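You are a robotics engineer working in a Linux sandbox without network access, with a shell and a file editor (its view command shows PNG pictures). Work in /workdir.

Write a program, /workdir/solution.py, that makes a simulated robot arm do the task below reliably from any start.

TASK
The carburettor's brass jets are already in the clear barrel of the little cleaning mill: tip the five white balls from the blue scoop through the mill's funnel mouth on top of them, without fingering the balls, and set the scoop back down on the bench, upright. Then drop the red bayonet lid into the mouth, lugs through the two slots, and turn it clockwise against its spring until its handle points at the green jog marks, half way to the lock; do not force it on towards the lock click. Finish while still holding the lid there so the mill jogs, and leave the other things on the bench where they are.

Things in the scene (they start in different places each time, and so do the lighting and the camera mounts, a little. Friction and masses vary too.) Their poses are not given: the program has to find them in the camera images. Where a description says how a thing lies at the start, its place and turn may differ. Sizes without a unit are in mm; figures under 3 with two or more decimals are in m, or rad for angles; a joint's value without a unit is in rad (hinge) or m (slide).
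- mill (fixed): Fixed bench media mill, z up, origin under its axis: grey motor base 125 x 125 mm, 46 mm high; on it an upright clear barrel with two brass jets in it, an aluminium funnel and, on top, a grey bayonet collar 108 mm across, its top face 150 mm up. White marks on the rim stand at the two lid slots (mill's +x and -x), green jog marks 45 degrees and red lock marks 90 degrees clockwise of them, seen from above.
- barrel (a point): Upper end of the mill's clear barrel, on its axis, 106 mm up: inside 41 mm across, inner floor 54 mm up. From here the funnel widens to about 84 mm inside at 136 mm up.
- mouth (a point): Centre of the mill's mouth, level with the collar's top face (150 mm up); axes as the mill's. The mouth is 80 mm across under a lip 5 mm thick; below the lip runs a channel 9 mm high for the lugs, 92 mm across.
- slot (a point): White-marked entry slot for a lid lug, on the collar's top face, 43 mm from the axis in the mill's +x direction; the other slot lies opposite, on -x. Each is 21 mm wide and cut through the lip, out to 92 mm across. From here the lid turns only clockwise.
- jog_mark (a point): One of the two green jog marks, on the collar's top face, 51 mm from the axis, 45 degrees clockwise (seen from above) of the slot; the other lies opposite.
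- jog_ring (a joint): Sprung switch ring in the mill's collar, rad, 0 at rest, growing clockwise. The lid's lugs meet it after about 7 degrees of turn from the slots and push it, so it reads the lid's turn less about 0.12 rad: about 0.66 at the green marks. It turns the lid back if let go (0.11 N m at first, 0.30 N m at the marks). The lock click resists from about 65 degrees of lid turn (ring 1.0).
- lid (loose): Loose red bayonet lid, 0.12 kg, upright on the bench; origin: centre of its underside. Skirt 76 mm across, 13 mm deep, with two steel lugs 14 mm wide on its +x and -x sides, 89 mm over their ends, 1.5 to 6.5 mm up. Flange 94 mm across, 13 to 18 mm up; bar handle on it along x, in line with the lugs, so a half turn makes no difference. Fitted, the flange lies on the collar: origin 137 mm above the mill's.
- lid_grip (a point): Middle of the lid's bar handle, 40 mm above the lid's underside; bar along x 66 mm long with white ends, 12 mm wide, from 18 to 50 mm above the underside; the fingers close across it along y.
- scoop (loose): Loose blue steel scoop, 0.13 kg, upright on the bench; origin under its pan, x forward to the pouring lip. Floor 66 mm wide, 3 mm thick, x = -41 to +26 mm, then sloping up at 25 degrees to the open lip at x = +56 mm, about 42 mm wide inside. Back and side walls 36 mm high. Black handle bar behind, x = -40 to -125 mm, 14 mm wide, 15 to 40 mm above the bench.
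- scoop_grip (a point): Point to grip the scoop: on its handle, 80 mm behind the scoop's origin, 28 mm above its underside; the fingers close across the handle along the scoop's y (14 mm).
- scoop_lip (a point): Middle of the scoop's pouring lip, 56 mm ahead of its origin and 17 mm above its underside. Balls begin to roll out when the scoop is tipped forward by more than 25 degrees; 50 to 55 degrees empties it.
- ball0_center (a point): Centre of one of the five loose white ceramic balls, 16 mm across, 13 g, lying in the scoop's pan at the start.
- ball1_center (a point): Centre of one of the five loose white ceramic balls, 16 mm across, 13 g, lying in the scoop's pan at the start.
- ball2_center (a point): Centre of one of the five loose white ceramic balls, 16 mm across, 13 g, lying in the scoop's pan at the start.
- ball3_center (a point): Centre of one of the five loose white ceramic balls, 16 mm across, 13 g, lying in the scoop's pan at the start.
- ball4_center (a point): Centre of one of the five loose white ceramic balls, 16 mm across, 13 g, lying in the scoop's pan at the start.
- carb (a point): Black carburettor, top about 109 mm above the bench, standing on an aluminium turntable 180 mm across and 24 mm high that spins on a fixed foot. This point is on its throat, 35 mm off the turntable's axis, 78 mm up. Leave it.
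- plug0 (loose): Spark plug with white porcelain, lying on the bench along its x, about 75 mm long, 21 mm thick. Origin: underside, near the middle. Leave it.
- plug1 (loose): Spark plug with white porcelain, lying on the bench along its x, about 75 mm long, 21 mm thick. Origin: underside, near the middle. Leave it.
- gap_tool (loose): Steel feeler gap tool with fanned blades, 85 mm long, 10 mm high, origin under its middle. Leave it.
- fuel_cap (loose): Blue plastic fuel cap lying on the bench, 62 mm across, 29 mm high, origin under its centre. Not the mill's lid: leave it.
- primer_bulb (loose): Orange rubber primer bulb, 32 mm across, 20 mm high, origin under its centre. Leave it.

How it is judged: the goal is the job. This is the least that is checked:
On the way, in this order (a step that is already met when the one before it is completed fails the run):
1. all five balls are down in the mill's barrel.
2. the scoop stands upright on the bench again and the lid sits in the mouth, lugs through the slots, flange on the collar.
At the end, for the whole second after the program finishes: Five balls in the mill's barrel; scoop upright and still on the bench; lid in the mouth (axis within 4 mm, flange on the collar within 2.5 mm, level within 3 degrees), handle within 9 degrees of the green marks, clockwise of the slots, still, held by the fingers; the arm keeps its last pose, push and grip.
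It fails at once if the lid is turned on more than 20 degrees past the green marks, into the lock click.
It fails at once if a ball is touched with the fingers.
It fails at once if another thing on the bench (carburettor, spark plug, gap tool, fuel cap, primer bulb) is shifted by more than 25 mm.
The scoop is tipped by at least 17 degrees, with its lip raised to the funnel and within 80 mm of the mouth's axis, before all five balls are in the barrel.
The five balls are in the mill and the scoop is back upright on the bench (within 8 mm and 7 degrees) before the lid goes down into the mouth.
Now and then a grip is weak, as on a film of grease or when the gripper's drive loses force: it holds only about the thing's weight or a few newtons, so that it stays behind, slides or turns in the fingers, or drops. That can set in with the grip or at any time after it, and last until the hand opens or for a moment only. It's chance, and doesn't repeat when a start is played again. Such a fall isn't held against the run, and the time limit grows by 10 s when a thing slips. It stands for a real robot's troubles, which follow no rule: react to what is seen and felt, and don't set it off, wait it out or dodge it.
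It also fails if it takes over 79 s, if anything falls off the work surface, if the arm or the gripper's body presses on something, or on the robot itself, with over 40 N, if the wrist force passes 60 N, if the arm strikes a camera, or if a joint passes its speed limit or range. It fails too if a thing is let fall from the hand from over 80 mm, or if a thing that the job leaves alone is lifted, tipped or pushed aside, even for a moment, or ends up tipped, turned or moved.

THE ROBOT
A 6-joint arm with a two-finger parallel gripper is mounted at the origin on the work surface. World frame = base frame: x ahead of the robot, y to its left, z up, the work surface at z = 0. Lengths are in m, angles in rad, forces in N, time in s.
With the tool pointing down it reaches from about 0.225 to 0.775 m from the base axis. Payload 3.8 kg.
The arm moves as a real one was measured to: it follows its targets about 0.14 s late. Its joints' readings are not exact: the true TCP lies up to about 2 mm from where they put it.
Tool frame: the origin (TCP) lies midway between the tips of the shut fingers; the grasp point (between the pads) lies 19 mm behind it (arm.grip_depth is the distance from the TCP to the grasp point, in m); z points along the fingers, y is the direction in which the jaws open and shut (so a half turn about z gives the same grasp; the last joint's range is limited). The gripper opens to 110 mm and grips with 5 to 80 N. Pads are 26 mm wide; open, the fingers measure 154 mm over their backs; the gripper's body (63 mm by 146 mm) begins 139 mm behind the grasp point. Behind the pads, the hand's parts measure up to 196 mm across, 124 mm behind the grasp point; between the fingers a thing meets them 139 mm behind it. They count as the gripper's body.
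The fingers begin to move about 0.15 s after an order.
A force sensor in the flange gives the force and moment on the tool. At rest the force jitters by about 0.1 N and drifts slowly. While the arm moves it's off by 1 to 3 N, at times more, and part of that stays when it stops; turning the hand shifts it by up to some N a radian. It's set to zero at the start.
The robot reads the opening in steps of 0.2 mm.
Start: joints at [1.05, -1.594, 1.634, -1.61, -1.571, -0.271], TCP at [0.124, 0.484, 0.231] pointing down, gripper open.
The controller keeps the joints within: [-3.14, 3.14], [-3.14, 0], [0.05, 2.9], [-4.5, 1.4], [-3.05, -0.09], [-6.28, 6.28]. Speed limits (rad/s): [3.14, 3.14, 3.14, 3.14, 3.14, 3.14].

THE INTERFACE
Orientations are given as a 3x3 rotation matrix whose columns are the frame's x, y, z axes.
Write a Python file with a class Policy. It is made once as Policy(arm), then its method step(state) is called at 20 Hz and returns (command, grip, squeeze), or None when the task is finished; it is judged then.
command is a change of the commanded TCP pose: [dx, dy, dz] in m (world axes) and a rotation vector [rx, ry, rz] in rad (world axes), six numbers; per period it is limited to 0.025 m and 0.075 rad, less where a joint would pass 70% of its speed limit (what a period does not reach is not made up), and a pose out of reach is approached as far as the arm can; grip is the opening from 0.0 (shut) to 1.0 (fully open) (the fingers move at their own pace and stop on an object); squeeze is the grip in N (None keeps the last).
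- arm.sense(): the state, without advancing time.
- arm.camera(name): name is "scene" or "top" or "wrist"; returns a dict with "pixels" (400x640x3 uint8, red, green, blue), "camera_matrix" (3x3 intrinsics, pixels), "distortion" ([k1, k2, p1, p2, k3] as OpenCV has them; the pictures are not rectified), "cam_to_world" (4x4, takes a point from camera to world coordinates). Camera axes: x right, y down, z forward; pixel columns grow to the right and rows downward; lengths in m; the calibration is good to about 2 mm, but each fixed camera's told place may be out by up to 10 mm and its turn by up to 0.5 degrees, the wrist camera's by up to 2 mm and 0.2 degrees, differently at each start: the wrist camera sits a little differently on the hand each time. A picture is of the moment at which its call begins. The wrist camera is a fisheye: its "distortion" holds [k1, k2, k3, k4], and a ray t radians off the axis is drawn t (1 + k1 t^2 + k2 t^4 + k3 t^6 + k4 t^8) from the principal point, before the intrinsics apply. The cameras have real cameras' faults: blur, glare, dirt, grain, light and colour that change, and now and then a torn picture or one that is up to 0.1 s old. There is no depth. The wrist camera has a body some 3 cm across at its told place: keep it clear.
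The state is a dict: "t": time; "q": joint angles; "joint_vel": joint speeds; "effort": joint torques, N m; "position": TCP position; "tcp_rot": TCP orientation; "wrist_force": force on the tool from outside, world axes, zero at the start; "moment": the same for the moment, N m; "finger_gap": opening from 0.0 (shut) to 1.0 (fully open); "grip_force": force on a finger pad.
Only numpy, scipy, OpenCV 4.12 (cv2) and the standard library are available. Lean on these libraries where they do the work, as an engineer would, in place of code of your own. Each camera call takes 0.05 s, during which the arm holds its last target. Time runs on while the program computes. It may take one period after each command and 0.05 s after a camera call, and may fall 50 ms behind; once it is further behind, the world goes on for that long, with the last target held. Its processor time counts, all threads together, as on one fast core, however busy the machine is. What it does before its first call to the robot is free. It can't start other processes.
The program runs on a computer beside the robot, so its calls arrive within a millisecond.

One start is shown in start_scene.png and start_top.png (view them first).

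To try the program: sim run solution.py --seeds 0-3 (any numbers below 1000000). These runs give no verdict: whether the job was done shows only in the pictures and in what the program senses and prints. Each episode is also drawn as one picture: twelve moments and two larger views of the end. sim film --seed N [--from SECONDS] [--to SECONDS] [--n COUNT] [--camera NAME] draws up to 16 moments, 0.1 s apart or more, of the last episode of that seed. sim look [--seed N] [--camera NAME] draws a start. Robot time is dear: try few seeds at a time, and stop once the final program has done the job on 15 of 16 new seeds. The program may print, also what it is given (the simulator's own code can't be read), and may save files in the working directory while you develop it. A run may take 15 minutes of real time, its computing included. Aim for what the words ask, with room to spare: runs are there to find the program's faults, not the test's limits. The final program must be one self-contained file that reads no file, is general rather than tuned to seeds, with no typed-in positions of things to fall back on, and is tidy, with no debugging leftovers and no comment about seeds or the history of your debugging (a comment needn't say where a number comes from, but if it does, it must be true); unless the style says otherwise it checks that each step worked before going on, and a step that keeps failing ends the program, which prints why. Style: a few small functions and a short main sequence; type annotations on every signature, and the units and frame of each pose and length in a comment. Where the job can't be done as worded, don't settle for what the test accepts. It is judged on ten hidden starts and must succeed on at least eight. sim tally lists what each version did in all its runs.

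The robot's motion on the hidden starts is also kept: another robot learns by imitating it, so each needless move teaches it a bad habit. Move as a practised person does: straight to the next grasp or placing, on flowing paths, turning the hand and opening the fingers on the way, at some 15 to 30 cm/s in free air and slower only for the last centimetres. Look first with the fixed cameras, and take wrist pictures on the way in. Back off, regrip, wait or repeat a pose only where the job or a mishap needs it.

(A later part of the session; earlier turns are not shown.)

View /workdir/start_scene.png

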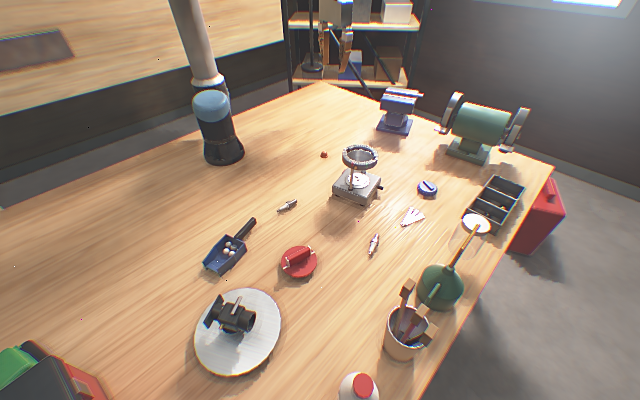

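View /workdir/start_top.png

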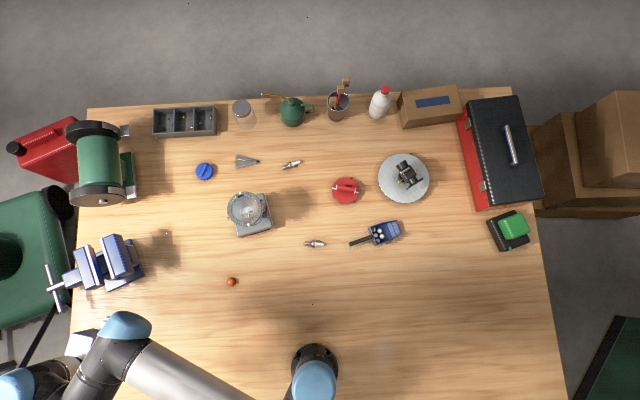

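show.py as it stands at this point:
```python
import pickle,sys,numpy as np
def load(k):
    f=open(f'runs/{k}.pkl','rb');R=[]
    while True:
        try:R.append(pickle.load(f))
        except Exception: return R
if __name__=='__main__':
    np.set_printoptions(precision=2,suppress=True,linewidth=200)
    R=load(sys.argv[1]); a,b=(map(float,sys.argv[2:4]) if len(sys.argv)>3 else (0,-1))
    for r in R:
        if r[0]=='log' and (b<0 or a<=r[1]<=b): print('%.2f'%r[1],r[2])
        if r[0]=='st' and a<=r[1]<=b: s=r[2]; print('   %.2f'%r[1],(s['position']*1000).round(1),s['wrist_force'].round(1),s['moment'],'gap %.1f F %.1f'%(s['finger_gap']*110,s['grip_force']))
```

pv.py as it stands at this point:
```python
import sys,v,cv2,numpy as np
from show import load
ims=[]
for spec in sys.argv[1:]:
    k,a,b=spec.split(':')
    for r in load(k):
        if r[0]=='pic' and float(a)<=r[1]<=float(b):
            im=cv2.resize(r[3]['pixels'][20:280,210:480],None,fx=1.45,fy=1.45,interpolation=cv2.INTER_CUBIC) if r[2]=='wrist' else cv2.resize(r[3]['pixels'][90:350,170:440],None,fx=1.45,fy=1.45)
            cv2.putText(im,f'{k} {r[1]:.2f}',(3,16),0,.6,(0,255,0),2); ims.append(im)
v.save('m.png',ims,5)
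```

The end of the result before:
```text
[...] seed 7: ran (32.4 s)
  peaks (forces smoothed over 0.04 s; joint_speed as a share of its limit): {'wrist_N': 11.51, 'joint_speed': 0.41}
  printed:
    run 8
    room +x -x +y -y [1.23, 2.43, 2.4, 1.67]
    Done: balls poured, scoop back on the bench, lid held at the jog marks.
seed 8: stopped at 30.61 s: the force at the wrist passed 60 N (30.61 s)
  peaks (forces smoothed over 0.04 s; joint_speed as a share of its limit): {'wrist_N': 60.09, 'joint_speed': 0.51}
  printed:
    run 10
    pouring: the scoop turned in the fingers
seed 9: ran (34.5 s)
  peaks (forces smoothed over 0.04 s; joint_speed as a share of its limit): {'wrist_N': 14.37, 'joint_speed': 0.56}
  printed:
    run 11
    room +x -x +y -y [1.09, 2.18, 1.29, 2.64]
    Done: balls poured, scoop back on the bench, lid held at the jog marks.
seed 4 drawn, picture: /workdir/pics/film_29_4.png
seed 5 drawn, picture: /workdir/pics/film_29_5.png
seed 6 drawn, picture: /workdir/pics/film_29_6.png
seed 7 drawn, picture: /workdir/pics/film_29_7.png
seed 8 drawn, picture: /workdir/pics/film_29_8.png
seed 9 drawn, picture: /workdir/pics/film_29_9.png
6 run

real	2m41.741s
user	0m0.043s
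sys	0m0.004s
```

```bash
cd /workdir; python3 show.py 9 | grep -v heading| cut -c1-62| paste - - -; echo; python3 show.py 10 | grep -v heading| cut -c1-62| paste - - -; echo; python3 show.py 6 | tail -22;  python3 show.py 7 | tail -14
```

View /workdir/pics/film_29_4.png

View /workdir/pics/film_29_8.png

```text
0.00 see_scoop 587.8 -138.3 0.0 yaw 93.4 pitch -0.0 	0.00 see_lid 660.6 6.0 0.0 yaw 14.0 pitch -0.0 	4.10 see_scoop 593.4 -138.5 0.0 yaw 92.4 pitch -0.0 
4.30 see_scoop 594.7 -140.1 0.0 yaw 92.4 pitch -0.0 	4.50 see_scoop 593.3 -138.7 0.0 yaw 92.7 pitch -0.0 	4.70 see_scoop 593.4 -138.5 0.0 yaw 91.9 pitch -0.0 
6.00 hold 68.9 0.7 -9.0 yaw -0.0 pitch -0.0 	6.50 scoop_droop - 5.000	6.50 scoop_droop - 5.000
9.60 see_scoop 592.8 -138.1 -0.0 yaw 92.4 pitch -0.0 	9.80 see_scoop 592.9 -138.1 -0.0 yaw 92.3 pitch -0.0 	10.00 see_scoop 592.9 -138.1 -0.0 yaw 92.4 pitch -0.0 
10.20 see_scoop 592.9 -138.2 -0.0 yaw 92.3 pitch -0.0 	11.25 hold 68.4 0.5 -9.0 yaw -0.0 pitch -0.0 	11.75 scoop_droop - 1.000
12.00 scoop_droop - 1.000	12.25 scoop_droop - 1.000	12.75 scoop_droop - 1.000
13.25 scoop_droop - 0.000	13.75 scoop_droop - 0.000	14.10 balls_in_pan - 6.192
14.10 scoop_droop - 0.000	14.10 see_mill 551.2 192.4 0.0 yaw -18.3 pitch 0.0 	14.45 balls_in_pan - 5.347
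14.45 scoop_droop - 0.000	14.45 see_mill 551.3 192.0 0.0 yaw -18.3 pitch 0.0 	14.80 balls_in_pan - 4.804
14.80 scoop_droop - 0.000	14.80 see_mill 551.2 192.0 0.0 yaw -18.3 pitch 0.0 	15.15 balls_in_pan - 4.640
15.15 scoop_droop - 0.000	15.15 see_mill 550.3 191.5 0.0 yaw -19.6 pitch 0.0 	15.50 balls_in_pan - 1.035
15.50 scoop_droop - 0.000	15.50 see_mill 550.8 192.7 0.0 yaw -18.6 pitch 0.0 	15.85 balls_in_pan - 0.000
15.85 scoop_droop - -1.000	15.85 see_mill 550.6 193.2 0.0 yaw -18.8 pitch 0.0 	16.20 balls_in_pan - 0.000
16.20 scoop_droop - -1.000	16.20 see_mill 551.0 193.4 0.0 yaw -18.4 pitch 0.0 	16.75 balls_in_pan - 0.000
16.75 scoop_droop - -1.000	16.75 see_mill 551.2 193.0 0.0 yaw -18.0 pitch 0.0 	17.10 balls_in_pan - 0.000
17.10 scoop_droop - -1.000	17.10 see_mill 550.6 192.9 0.0 yaw -18.8 pitch 0.0 	17.45 balls_in_pan - 0.000
17.45 scoop_droop - -1.000	17.45 see_mill 551.0 192.6 0.0 yaw -18.4 pitch 0.0 	17.95 scoop_droop - -1.000
18.45 scoop_droop - 0.000	18.95 scoop_droop - 0.000	19.45 scoop_droop - 0.000
22.20 see_lid 673.3 11.9 0.0 yaw 14.0 pitch -0.0 	22.40 see_lid 672.6 11.0 0.0 yaw 14.0 pitch -0.0 	22.60 see_lid 670.6 7.3 0.0 yaw 17.0 pitch -0.0 
22.80 see_lid 670.6 7.5 0.0 yaw 16.0 pitch -0.0 	23.75 hold 0.8 0.3 -24.0 yaw -0.0 pitch -0.0 	24.25 lid_in -0.8 -0.2 -41.6 yaw -0.0 pitch 0.0 0.583 -0.005
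24.25 lid_in -0.8 -0.3 -43.8 yaw -0.0 pitch 0.0 0.583 -0.006	25.90 see_lid - 	25.90 see_lid 662.7 6.1 0.0 yaw -90.0 pitch -0.0 
27.10 see_lid 670.2 7.9 0.0 yaw -164.0 pitch -0.0 	27.30 see_lid 670.1 8.0 0.0 yaw -164.0 pitch -0.0 	27.50 see_lid 670.2 7.9 0.0 yaw -164.0 pitch -0.0 
27.70 see_lid 670.5 7.9 0.0 yaw -163.0 pitch -0.0 	28.95 hold 0.9 0.2 -24.0 yaw -0.0 pitch -0.0 	29.45 lid_in -0.8 -0.3 -29.7 yaw -0.0 pitch 0.0 0.569 0.007
29.95 lid_in -1.0 -0.3 -30.2 yaw -0.0 pitch 0.0 0.542 0.031	30.45 lid_in -1.2 -0.1 -31.1 yaw -0.0 pitch 0.0 0.542 0.106	30.95 lid_in -1.0 0.2 -30.2 yaw -0.0 pitch 0.0 0.542 0.171
31.65 see_mill - 	31.80 see_mill - 	31.95 see_mill - 
32.25 lid_in -0.2 -0.0 -30.4 yaw -0.0 pitch -0.0 0.514 0.157	33.10 lid_in 0.0 -0.1 -27.8 yaw -0.0 pitch -0.0 0.500 0.143	33.10 seated 550.8 192.7 171.3 yaw -18.4 pitch -0.1 False
33.75 lid_in -0.2 -0.1 -27.5 yaw -0.0 pitch 0.0 0.500 0.145	33.75 seated 549.0 193.3 172.5 yaw -18.4 pitch -0.1 False	34.55 lid_in 0.2 -0.3 -27.6 yaw -0.0 pitch 0.0 0.486 0.143
34.55 seated 552.1 192.0 171.1 yaw -18.4 pitch -0.1 False	35.25 lid_in 0.0 -0.0 -25.2 yaw -0.0 pitch -0.0 0.458 0.146	35.25 seated 551.3 194.5 171.4 yaw -18.4 pitch -0.1 False
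35.90 lid_in -0.0 -0.3 -27.8 yaw -0.0 pitch 0.0 0.556 0.145	35.90 seated 549.9 190.8 172.5 yaw -18.4 pitch -0.1 False	36.60 lid_in -0.0 0.1 -26.8 yaw -0.0 pitch -0.0 0.486 0.146
36.60 seated 549.5 195.2 172.8 yaw -18.4 pitch -0.1 False	37.30 lid_in 0.2 -0.3 -27.7 yaw -0.0 pitch 0.0 0.528 0.145	37.30 seated 548.1 191.3 173.0 yaw -18.4 pitch -0.1 False
38.10 lid_in 0.2 -0.1 -28.4 yaw -0.0 pitch -0.0 0.500 0.143	38.10 seated 551.5 190.2 171.7 yaw -18.4 pitch -0.1 False	38.85 lid_in 0.2 -0.2 -27.0 yaw -0.0 pitch 0.0 0.444 0.144
38.85 seated 552.9 194.1 171.0 yaw -18.4 pitch -0.1 False	40.40 see_lid - 	40.40 see_lid - 
40.40 see_lid 583.4 -122.4 0.0 yaw -9.0 pitch -0.0 	41.80 see_lid - 	42.00 see_lid - 
42.20 see_lid - 	42.40 see_lid - 	44.10 see_lid - 
44.10 see_lid - 	44.10 see_lid - 	46.35 see_lid - 
46.55 see_lid - 	46.75 see_lid - 	46.95 see_lid - 
48.65 see_lid - 	48.65 see_lid - 	48.65 see_lid 583.9 -122.7 0.0 yaw 7.0 pitch -0.0 

0.00 see_scoop 505.0 -165.9 0.0 yaw -22.1 pitch -0.0 	0.00 see_lid 646.2 -11.6 0.0 yaw 70.0 pitch -0.0 	3.40 see_scoop 505.4 -156.6 0.0 yaw -20.7 pitch -0.0 
3.60 see_scoop 505.3 -156.3 0.0 yaw -20.0 pitch -0.0 	3.80 see_scoop 505.1 -156.0 0.0 yaw -20.0 pitch -0.0 	4.00 see_scoop 504.7 -155.8 0.0 yaw -19.6 pitch -0.0 
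5.30 hold 67.6 0.6 -9.0 yaw -0.0 pitch -0.0 	5.80 scoop_droop - 0.000	6.05 scoop_droop - 0.000
6.30 scoop_droop - 0.000	6.80 scoop_droop - 1.000	7.30 scoop_droop - 1.000
7.80 scoop_droop - 12.000	7.80 scoop_droop - 12.000	8.35 scoop_droop - 12.000
8.85 scoop_droop - 12.000	9.35 scoop_droop - 12.000	9.85 scoop_droop - 12.000
10.35 scoop_droop - 12.000	10.85 scoop_droop - 12.000	11.35 scoop_droop - 12.000
14.10 see_scoop 505.5 -156.0 0.0 yaw -20.2 pitch -0.0 	14.30 see_scoop 505.6 -156.0 0.0 yaw -20.1 pitch -0.0 	14.50 see_scoop 505.5 -155.8 0.0 yaw -20.4 pitch -0.0 
14.70 see_scoop 505.3 -155.7 0.0 yaw -20.4 pitch -0.0 	15.75 hold 68.1 0.6 -9.0 yaw -0.0 pitch -0.0 	16.25 scoop_droop - 1.000
16.50 scoop_droop - 1.000	16.75 scoop_droop - 1.000	17.25 scoop_droop - 1.000
17.75 scoop_droop - 1.000	18.25 scoop_droop - 1.000	18.75 scoop_droop - 1.000
19.25 scoop_droop - 1.000	19.75 balls_in_pan - 5.133	19.75 scoop_droop - 1.000
19.75 see_mill 490.0 258.1 0.0 yaw 14.4 pitch -0.0 	20.10 balls_in_pan - 5.108	20.10 scoop_droop - 0.000
20.10 see_mill 489.8 258.2 0.0 yaw 14.1 pitch -0.0 	20.45 balls_in_pan - 5.118	20.45 scoop_droop - 0.000
20.45 see_mill 490.4 258.6 0.0 yaw 14.9 pitch -0.0 	20.80 balls_in_pan - 5.829	20.80 scoop_droop - 0.000
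20.80 see_mill 489.9 258.5 0.0 yaw 14.2 pitch -0.0 	21.15 balls_in_pan - 1.786	21.15 scoop_droop - 0.000
21.15 see_mill 489.6 258.8 0.0 yaw 14.0 pitch -0.0 	21.50 balls_in_pan - 0.000	21.50 scoop_droop - -1.000
21.50 see_mill 489.6 259.2 0.0 yaw 14.1 pitch -0.0 	21.85 balls_in_pan - 0.000	21.85 scoop_droop - -1.000
21.85 see_mill 489.5 259.6 0.0 yaw 14.0 pitch -0.0 	22.40 balls_in_pan - 0.000	22.40 scoop_droop - -1.000
22.40 see_mill 489.6 259.4 0.0 yaw 14.0 pitch -0.0 	22.75 balls_in_pan - 0.000	22.75 scoop_droop - -1.000
22.75 see_mill 489.8 259.1 0.0 yaw 14.2 pitch -0.0 	23.10 balls_in_pan - 0.000	23.10 scoop_droop - -1.000
23.10 see_mill 490.3 259.1 0.0 yaw 14.7 pitch -0.0 	23.60 scoop_droop - -1.000	24.10 scoop_droop - 0.000
24.60 scoop_droop - 0.000	25.10 scoop_droop - 0.000	25.60 scoop_droop - 0.000
26.10 scoop_droop - 0.000	26.60 scoop_droop - 0.000	29.25 see_lid 646.6 -1.9 0.0 yaw 157.0 pitch -0.0 
29.45 see_lid 647.1 -2.1 0.0 yaw 159.0 pitch -0.0 	29.65 see_lid 647.2 -1.9 0.0 yaw 160.0 pitch -0.0 	29.85 see_lid 647.1 -1.7 0.0 yaw 169.0 pitch -0.0 

20.15 lid_in -1.1 -0.0 -26.6 yaw -0.0 pitch 0.0 0.556 0.111
20.65 lid_in -1.2 -0.3 -27.0 yaw -0.0 pitch 0.0 0.514 0.174
21.35 see_mill 515.9 168.2 0.0 yaw -5.2 pitch 0.0 
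21.50 see_mill 515.7 169.1 0.0 yaw -5.2 pitch 0.0 
21.65 see_mill - 
21.95 lid_in -0.5 -0.7 -25.8 yaw -0.0 pitch -0.0 0.569 0.161
22.80 lid_in -0.1 -0.7 -22.6 yaw -0.0 pitch 0.0 0.500 0.149
22.80 seated 516.2 169.0 171.1 yaw -5.2 pitch -0.1 False
24.20 lid_in -0.5 -0.7 -22.8 yaw -0.0 pitch 0.0 0.500 0.138
24.20 seated 514.3 169.1 160.5 yaw -5.2 pitch -0.1 True
31.45 lid_in -0.4 -0.5 -24.0 yaw 0.0 pitch 0.0 0.542 0.137
31.45 lid_heading - -90.000
31.45 lid_in -0.2 -0.5 -24.9 yaw 0.0 pitch -0.0 0.542 0.136
31.45 lid_heading - 89.000
31.45 lid_in -0.3 -0.5 -24.3 yaw 0.0 pitch -0.0 0.556 0.136
31.45 lid_heading - 89.000
39.20 lid_in -0.2 -0.5 -24.2 yaw -0.0 pitch 0.0 0.542 0.136
39.20 lid_heading - 89.000
39.20 lid_in -0.6 -0.4 -24.3 yaw 0.0 pitch -0.0 0.486 0.136
39.20 lid_heading - 89.000
39.20 lid_in -0.2 -0.5 -24.7 yaw 0.0 pitch -0.0 0.528 0.136
39.20 lid_heading - 1.000
18.30 lid_in -1.0 -0.9 -30.8 yaw -0.0 pitch -0.0 0.556 0.107
18.80 lid_in -0.9 -0.9 -30.2 yaw 0.0 pitch 0.0 0.542 0.171
19.30 lid_in -0.8 -1.2 -32.5 yaw 0.0 pitch -0.0 0.542 0.176
19.30 lid_in -0.7 -1.2 -32.4 yaw 0.0 pitch -0.0 0.556 0.177
19.90 lid_in -0.4 -1.2 -31.0 yaw 0.0 pitch 0.0 0.556 0.186
20.20 see_mill 537.1 234.6 0.0 yaw -9.0 pitch 0.0 
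20.35 see_mill 536.6 233.3 0.0 yaw -9.0 pitch 0.0 
20.50 see_mill 536.0 235.3 0.0 yaw -9.0 pitch 0.0 
20.80 lid_in 0.0 -0.1 -27.3 yaw 0.0 pitch 0.0 0.500 0.168
20.80 lid_in 0.0 -0.0 -26.1 yaw 0.0 pitch -0.0 0.500 0.167
22.55 lid_in 0.5 -0.2 -26.3 yaw 0.0 pitch 0.0 0.528 0.134
22.55 seated 537.4 234.6 160.7 yaw 171.0 pitch 0.1 True
29.70 lid_in 0.2 -0.3 -27.5 yaw -0.0 pitch -0.0 0.542 0.134
29.70 lid_heading - 0.000
```

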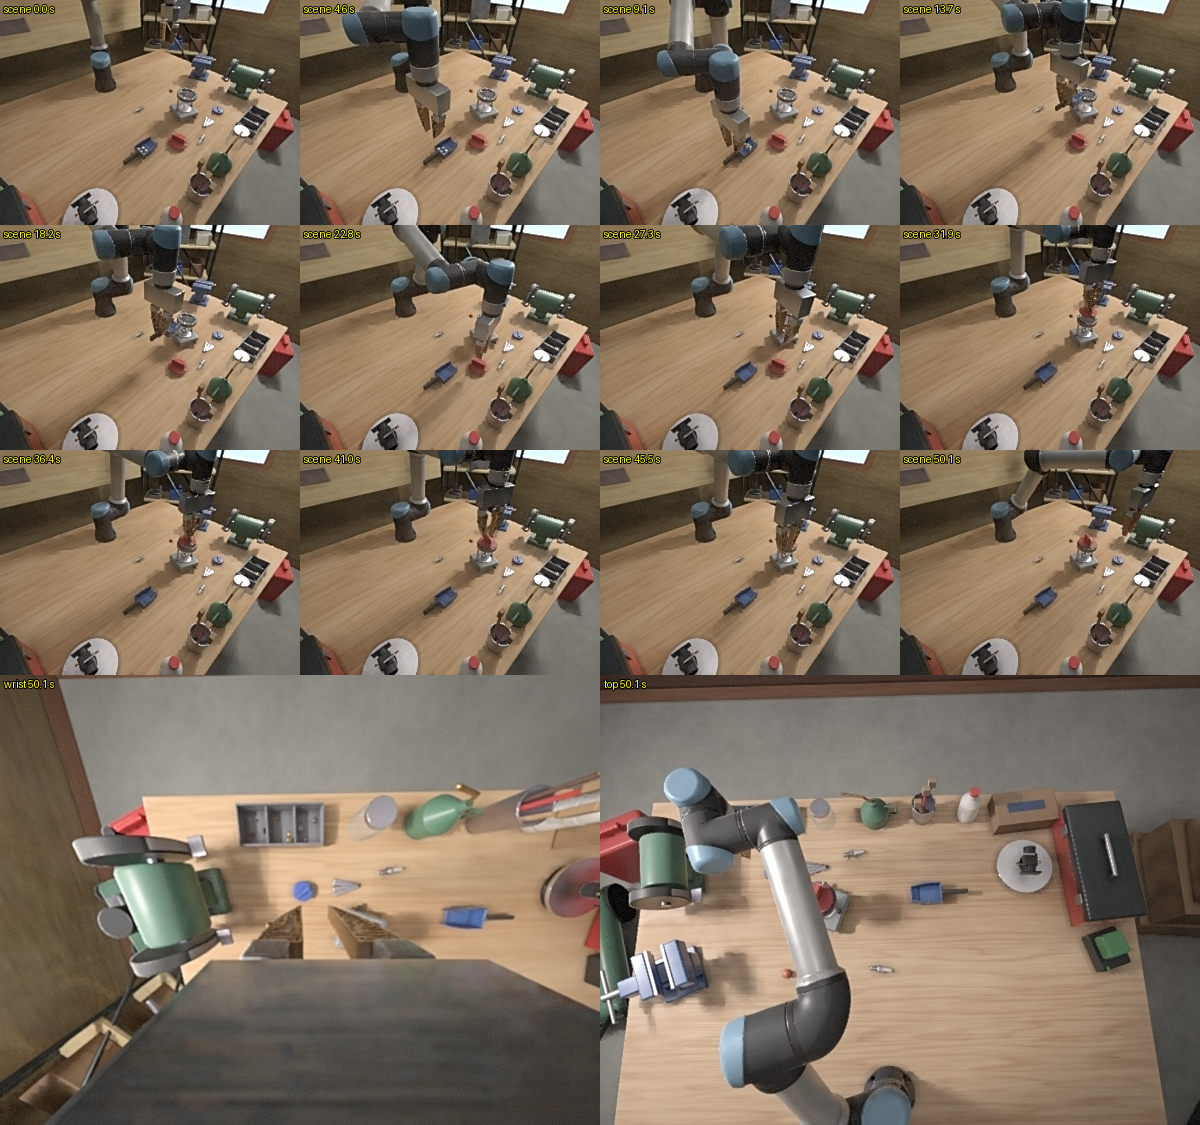

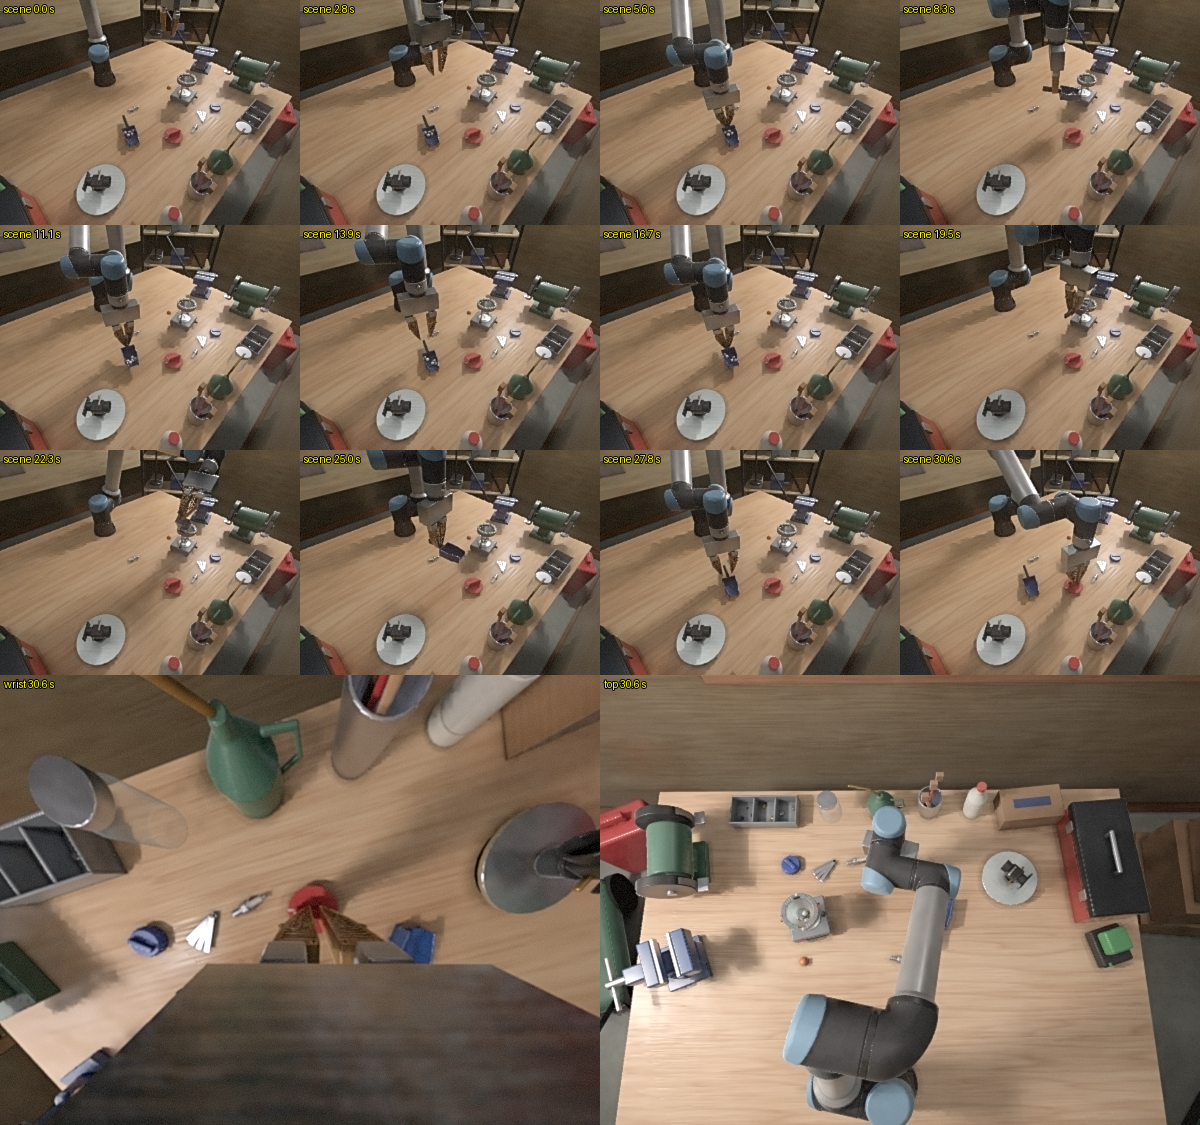

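```bash
cd /workdir; sed -i 's/\[20:280,210:480\],None,fx=1.45,fy=1.45/[Y0:Y0+H,345-H\/\/2:345+H\/\/2],None,fx=380\/H,fy=380\/H/; s/^ims=\[\]/import os; Y0,H=map(int,os.environ.get("C","20,260").split(",")); ims=[]/; s/\[90:350,170:440\],None,fx=1.45,fy=1.45/[90:350,170:430],(380,380)/' pv.py; C=130,150 python3 pv.py 9:31.5:33.2 9:40.3:40.5 7:19.2:20.6 6:21.3:22.9 6:31.4:31.5 10:29:30; python3 show.py 9 5.5 6.7;  python3 show.py 9 23.6 24.4; python3 show.py 10 7.2 7.9
```

View /workdir/m.png

```text
   5.50 [ 595.7 -206.4   25.2] [ 1.3 -1.  -0.4] [-0.04 -0.03 -0.02] gap 44.0 F 0.0
   5.55 [ 595.7 -206.4   20.4] [ 1.1 -0.7 -0.7] [-0.02 -0.03 -0.01] gap 44.0 F 0.0
   5.60 [ 595.6 -206.4   16.4] [ 1.5 -0.2 -0.5] [-0.03 -0.02  0.01] gap 44.0 F 0.0
   5.65 [ 595.6 -206.4   13.4] [ 1.5 -0.6 -0.7] [-0.04 -0.04 -0.01] gap 44.0 F 0.0
   5.70 [ 595.6 -206.4   11.3] [ 1.6 -1.   0.2] [-0.02 -0.03 -0.02] gap 44.0 F 0.0
   5.75 [ 595.6 -206.4   10.1] [ 1.4 -0.7 -0.1] [-0.02 -0.04 -0.01] gap 34.9 F 0.0
   5.80 [ 595.7 -206.4    9.5] [ 1.2 -0.9 -0.1] [-0.03 -0.03 -0.01] gap 18.2 F 0.0
   5.85 [ 595.7 -206.4    9.3] [-0.2 -0.2  3.1] [0.15 0.33 0.02] gap 11.6 F 60.0
   5.90 [ 595.8 -206.4    9.3] [-0.  -0.4  3.8] [0.22 0.38 0.05] gap 11.6 F 60.0
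   5.95 [ 595.8 -206.5    9.3] [-0.2 -0.2  3.7] [0.22 0.38 0.05] gap 11.6 F 60.0
6.00 hold 68.9 0.7 -9.0 yaw -0.0 pitch -0.0 
   6.00 [ 595.8 -206.5    9.3] [ 0.  -0.2  3.7] [0.23 0.4  0.04] gap 11.6 F 60.0
   6.10 [ 595.8 -206.5    9.2] [ 0.8 -0.4  2. ] [ 0.02  0.09 -0.  ] gap 11.3 F 46.0
   6.15 [ 595.8 -206.5    9.3] [ 1.5 -0.2  0.5] [ 0.07 -0.12 -0.02] gap 11.3 F 45.8
   6.20 [ 595.7 -206.4    9.6] [ 1.7 -0.4 -1.7] [-0.05 -0.09 -0.03] gap 11.3 F 45.7
   6.25 [ 595.6 -206.3   10.5] [ 1.1 -0.8 -1.8] [-0.02 -0.05 -0.01] gap 11.3 F 45.7
   6.30 [ 595.5 -206.3   12.2] [ 0.9 -1.  -1.6] [-0.04 -0.05  0.01] gap 11.3 F 45.7
   6.35 [ 595.6 -206.3   14.3] [ 0.4 -1.5 -1.9] [-0.06 -0.06  0.  ] gap 11.3 F 45.7
   6.40 [ 595.6 -206.3   16.8] [ 1.4 -1.3 -1.4] [-0.06 -0.04  0.01] gap 11.3 F 45.7
   6.45 [ 595.6 -206.4   19.2] [ 1.3 -0.7 -2. ] [-0.02 -0.05 -0.  ] gap 11.3 F 45.7
6.50 scoop_droop - 5.000
6.50 scoop_droop - 5.000
   6.50 [ 595.7 -206.4   21.4] [ 1.2 -0.6 -2.4] [-0.21 -0.04 -0.01] gap 10.8 F 60.0
   6.65 [ 595.7 -206.4   24.4] [ 1.3 -1.1 -1.8] [-0.18 -0.05 -0.01] gap 10.8 F 60.0
   6.70 [ 595.7 -206.4   24.6] [ 1.4 -1.3 -2.1] [-0.19 -0.04 -0.02] gap 10.8 F 60.0
   23.60 [670.6   7.5  24.3] [-0.9  5.   3. ] [0.22 0.33 0.03] gap 8.9 F 60.1
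   23.65 [670.7   7.5  24.3] [-1.2  5.   3. ] [0.23 0.34 0.02] gap 8.9 F 60.0
   23.70 [670.7   7.5  24.3] [-1.2  5.3  3.3] [0.24 0.37 0.04] gap 8.9 F 60.0
23.75 hold 0.8 0.3 -24.0 yaw -0.0 pitch -0.0 
   23.75 [670.7   7.5  24.3] [-1.3  5.1  3.3] [0.23 0.38 0.04] gap 8.9 F 60.0
   23.85 [670.7   7.5  24.2] [0.2 4.6 0.6] [ 0.09 -0.06  0.03] gap 11.6 F 4.5
   23.90 [670.7   7.5  24.2] [ 0.1  4.9 -0.7] [ 0.12 -0.04  0.04] gap 11.8 F 3.9
   23.95 [670.6   7.5  24.6] [-0.2  4.6 -0.7] [ 0.09 -0.03  0.04] gap 11.8 F 3.8
   24.00 [670.5   7.5  25.6] [-0.3  4.8 -0.5] [ 0.09 -0.01  0.03] gap 11.6 F 3.8
   24.05 [670.5   7.5  27.3] [ 0.4  5.2 -0.5] [ 0.08 -0.01  0.02] gap 11.6 F 3.8
   24.10 [670.5   7.5  29.4] [ 0.4  4.8 -0.5] [0.09 0.   0.04] gap 11.6 F 3.8
   24.15 [670.6   7.5  31.9] [-0.   5.  -0.4] [0.13 0.   0.04] gap 11.6 F 3.8
   24.20 [670.6   7.5  34.4] [-0.1  5.1 -0.6] [0.17 0.01 0.04] gap 11.6 F 3.8
24.25 lid_in -0.8 -0.2 -41.6 yaw -0.0 pitch 0.0 0.583 -0.005
24.25 lid_in -0.8 -0.3 -43.8 yaw -0.0 pitch 0.0 0.583 -0.006
   24.25 [670.7   7.5  36.5] [ 0.1  5.1 -0.3] [0.19 0.03 0.04] gap 11.6 F 3.8
   7.20 [ 448.4 -111.1  161.7] [-3.3  9.9 -1.4] [-0.07  0.13  0.09] gap 11.6 F 60.0
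   7.25 [ 450.  -106.5  165.9] [-2.9  9.  -2.6] [-0.03  0.13  0.1 ] gap 11.6 F 60.0
7.30 scoop_droop - 1.000
   7.30 [ 451.7 -101.6  169.1] [-1.8  9.1 -2.4] [-0.05  0.12  0.09] gap 11.6 F 60.0
   7.40 [454.8 -91.9 172.5] [-3.9  9.  -2.5] [ 0.07 -0.    0.1 ] gap 10.8 F 60.0
   7.45 [456.2 -88.  173.2] [-3.6  8.3 -2.5] [-0.15  0.21  0.08] gap 10.8 F 60.0
   7.50 [457.9 -83.2 173.5] [-3.2  8.6 -0.1] [-0.15  0.16  0.08] gap 10.8 F 60.0
   7.55 [459.9 -77.5 173.7] [-2.8  7.3 -1.5] [-0.18  0.09  0.07] gap 10.8 F 60.0
   7.60 [462.1 -71.2 173.7] [-3.2  7.4 -1.3] [-0.1   0.12  0.09] gap 10.8 F 60.0
   7.65 [464.4 -64.5 173.7] [-3.5  7.9 -2.4] [-0.07  0.1   0.09] gap 10.8 F 60.0
   7.70 [466.8 -57.5 173.8] [-3.5  7.1 -2.2] [-0.05  0.1   0.09] gap 10.8 F 60.0
   7.75 [469.3 -50.3 173.8] [-2.4  6.8 -1.6] [-0.08  0.11  0.07] gap 10.8 F 60.0
7.80 scoop_droop - 12.000
7.80 scoop_droop - 12.000
   7.80 [471.9 -42.8 173.8] [-2.7  6.3 -0.6] [-0.09  0.13  0.08] gap 10.8 F 60.0
```

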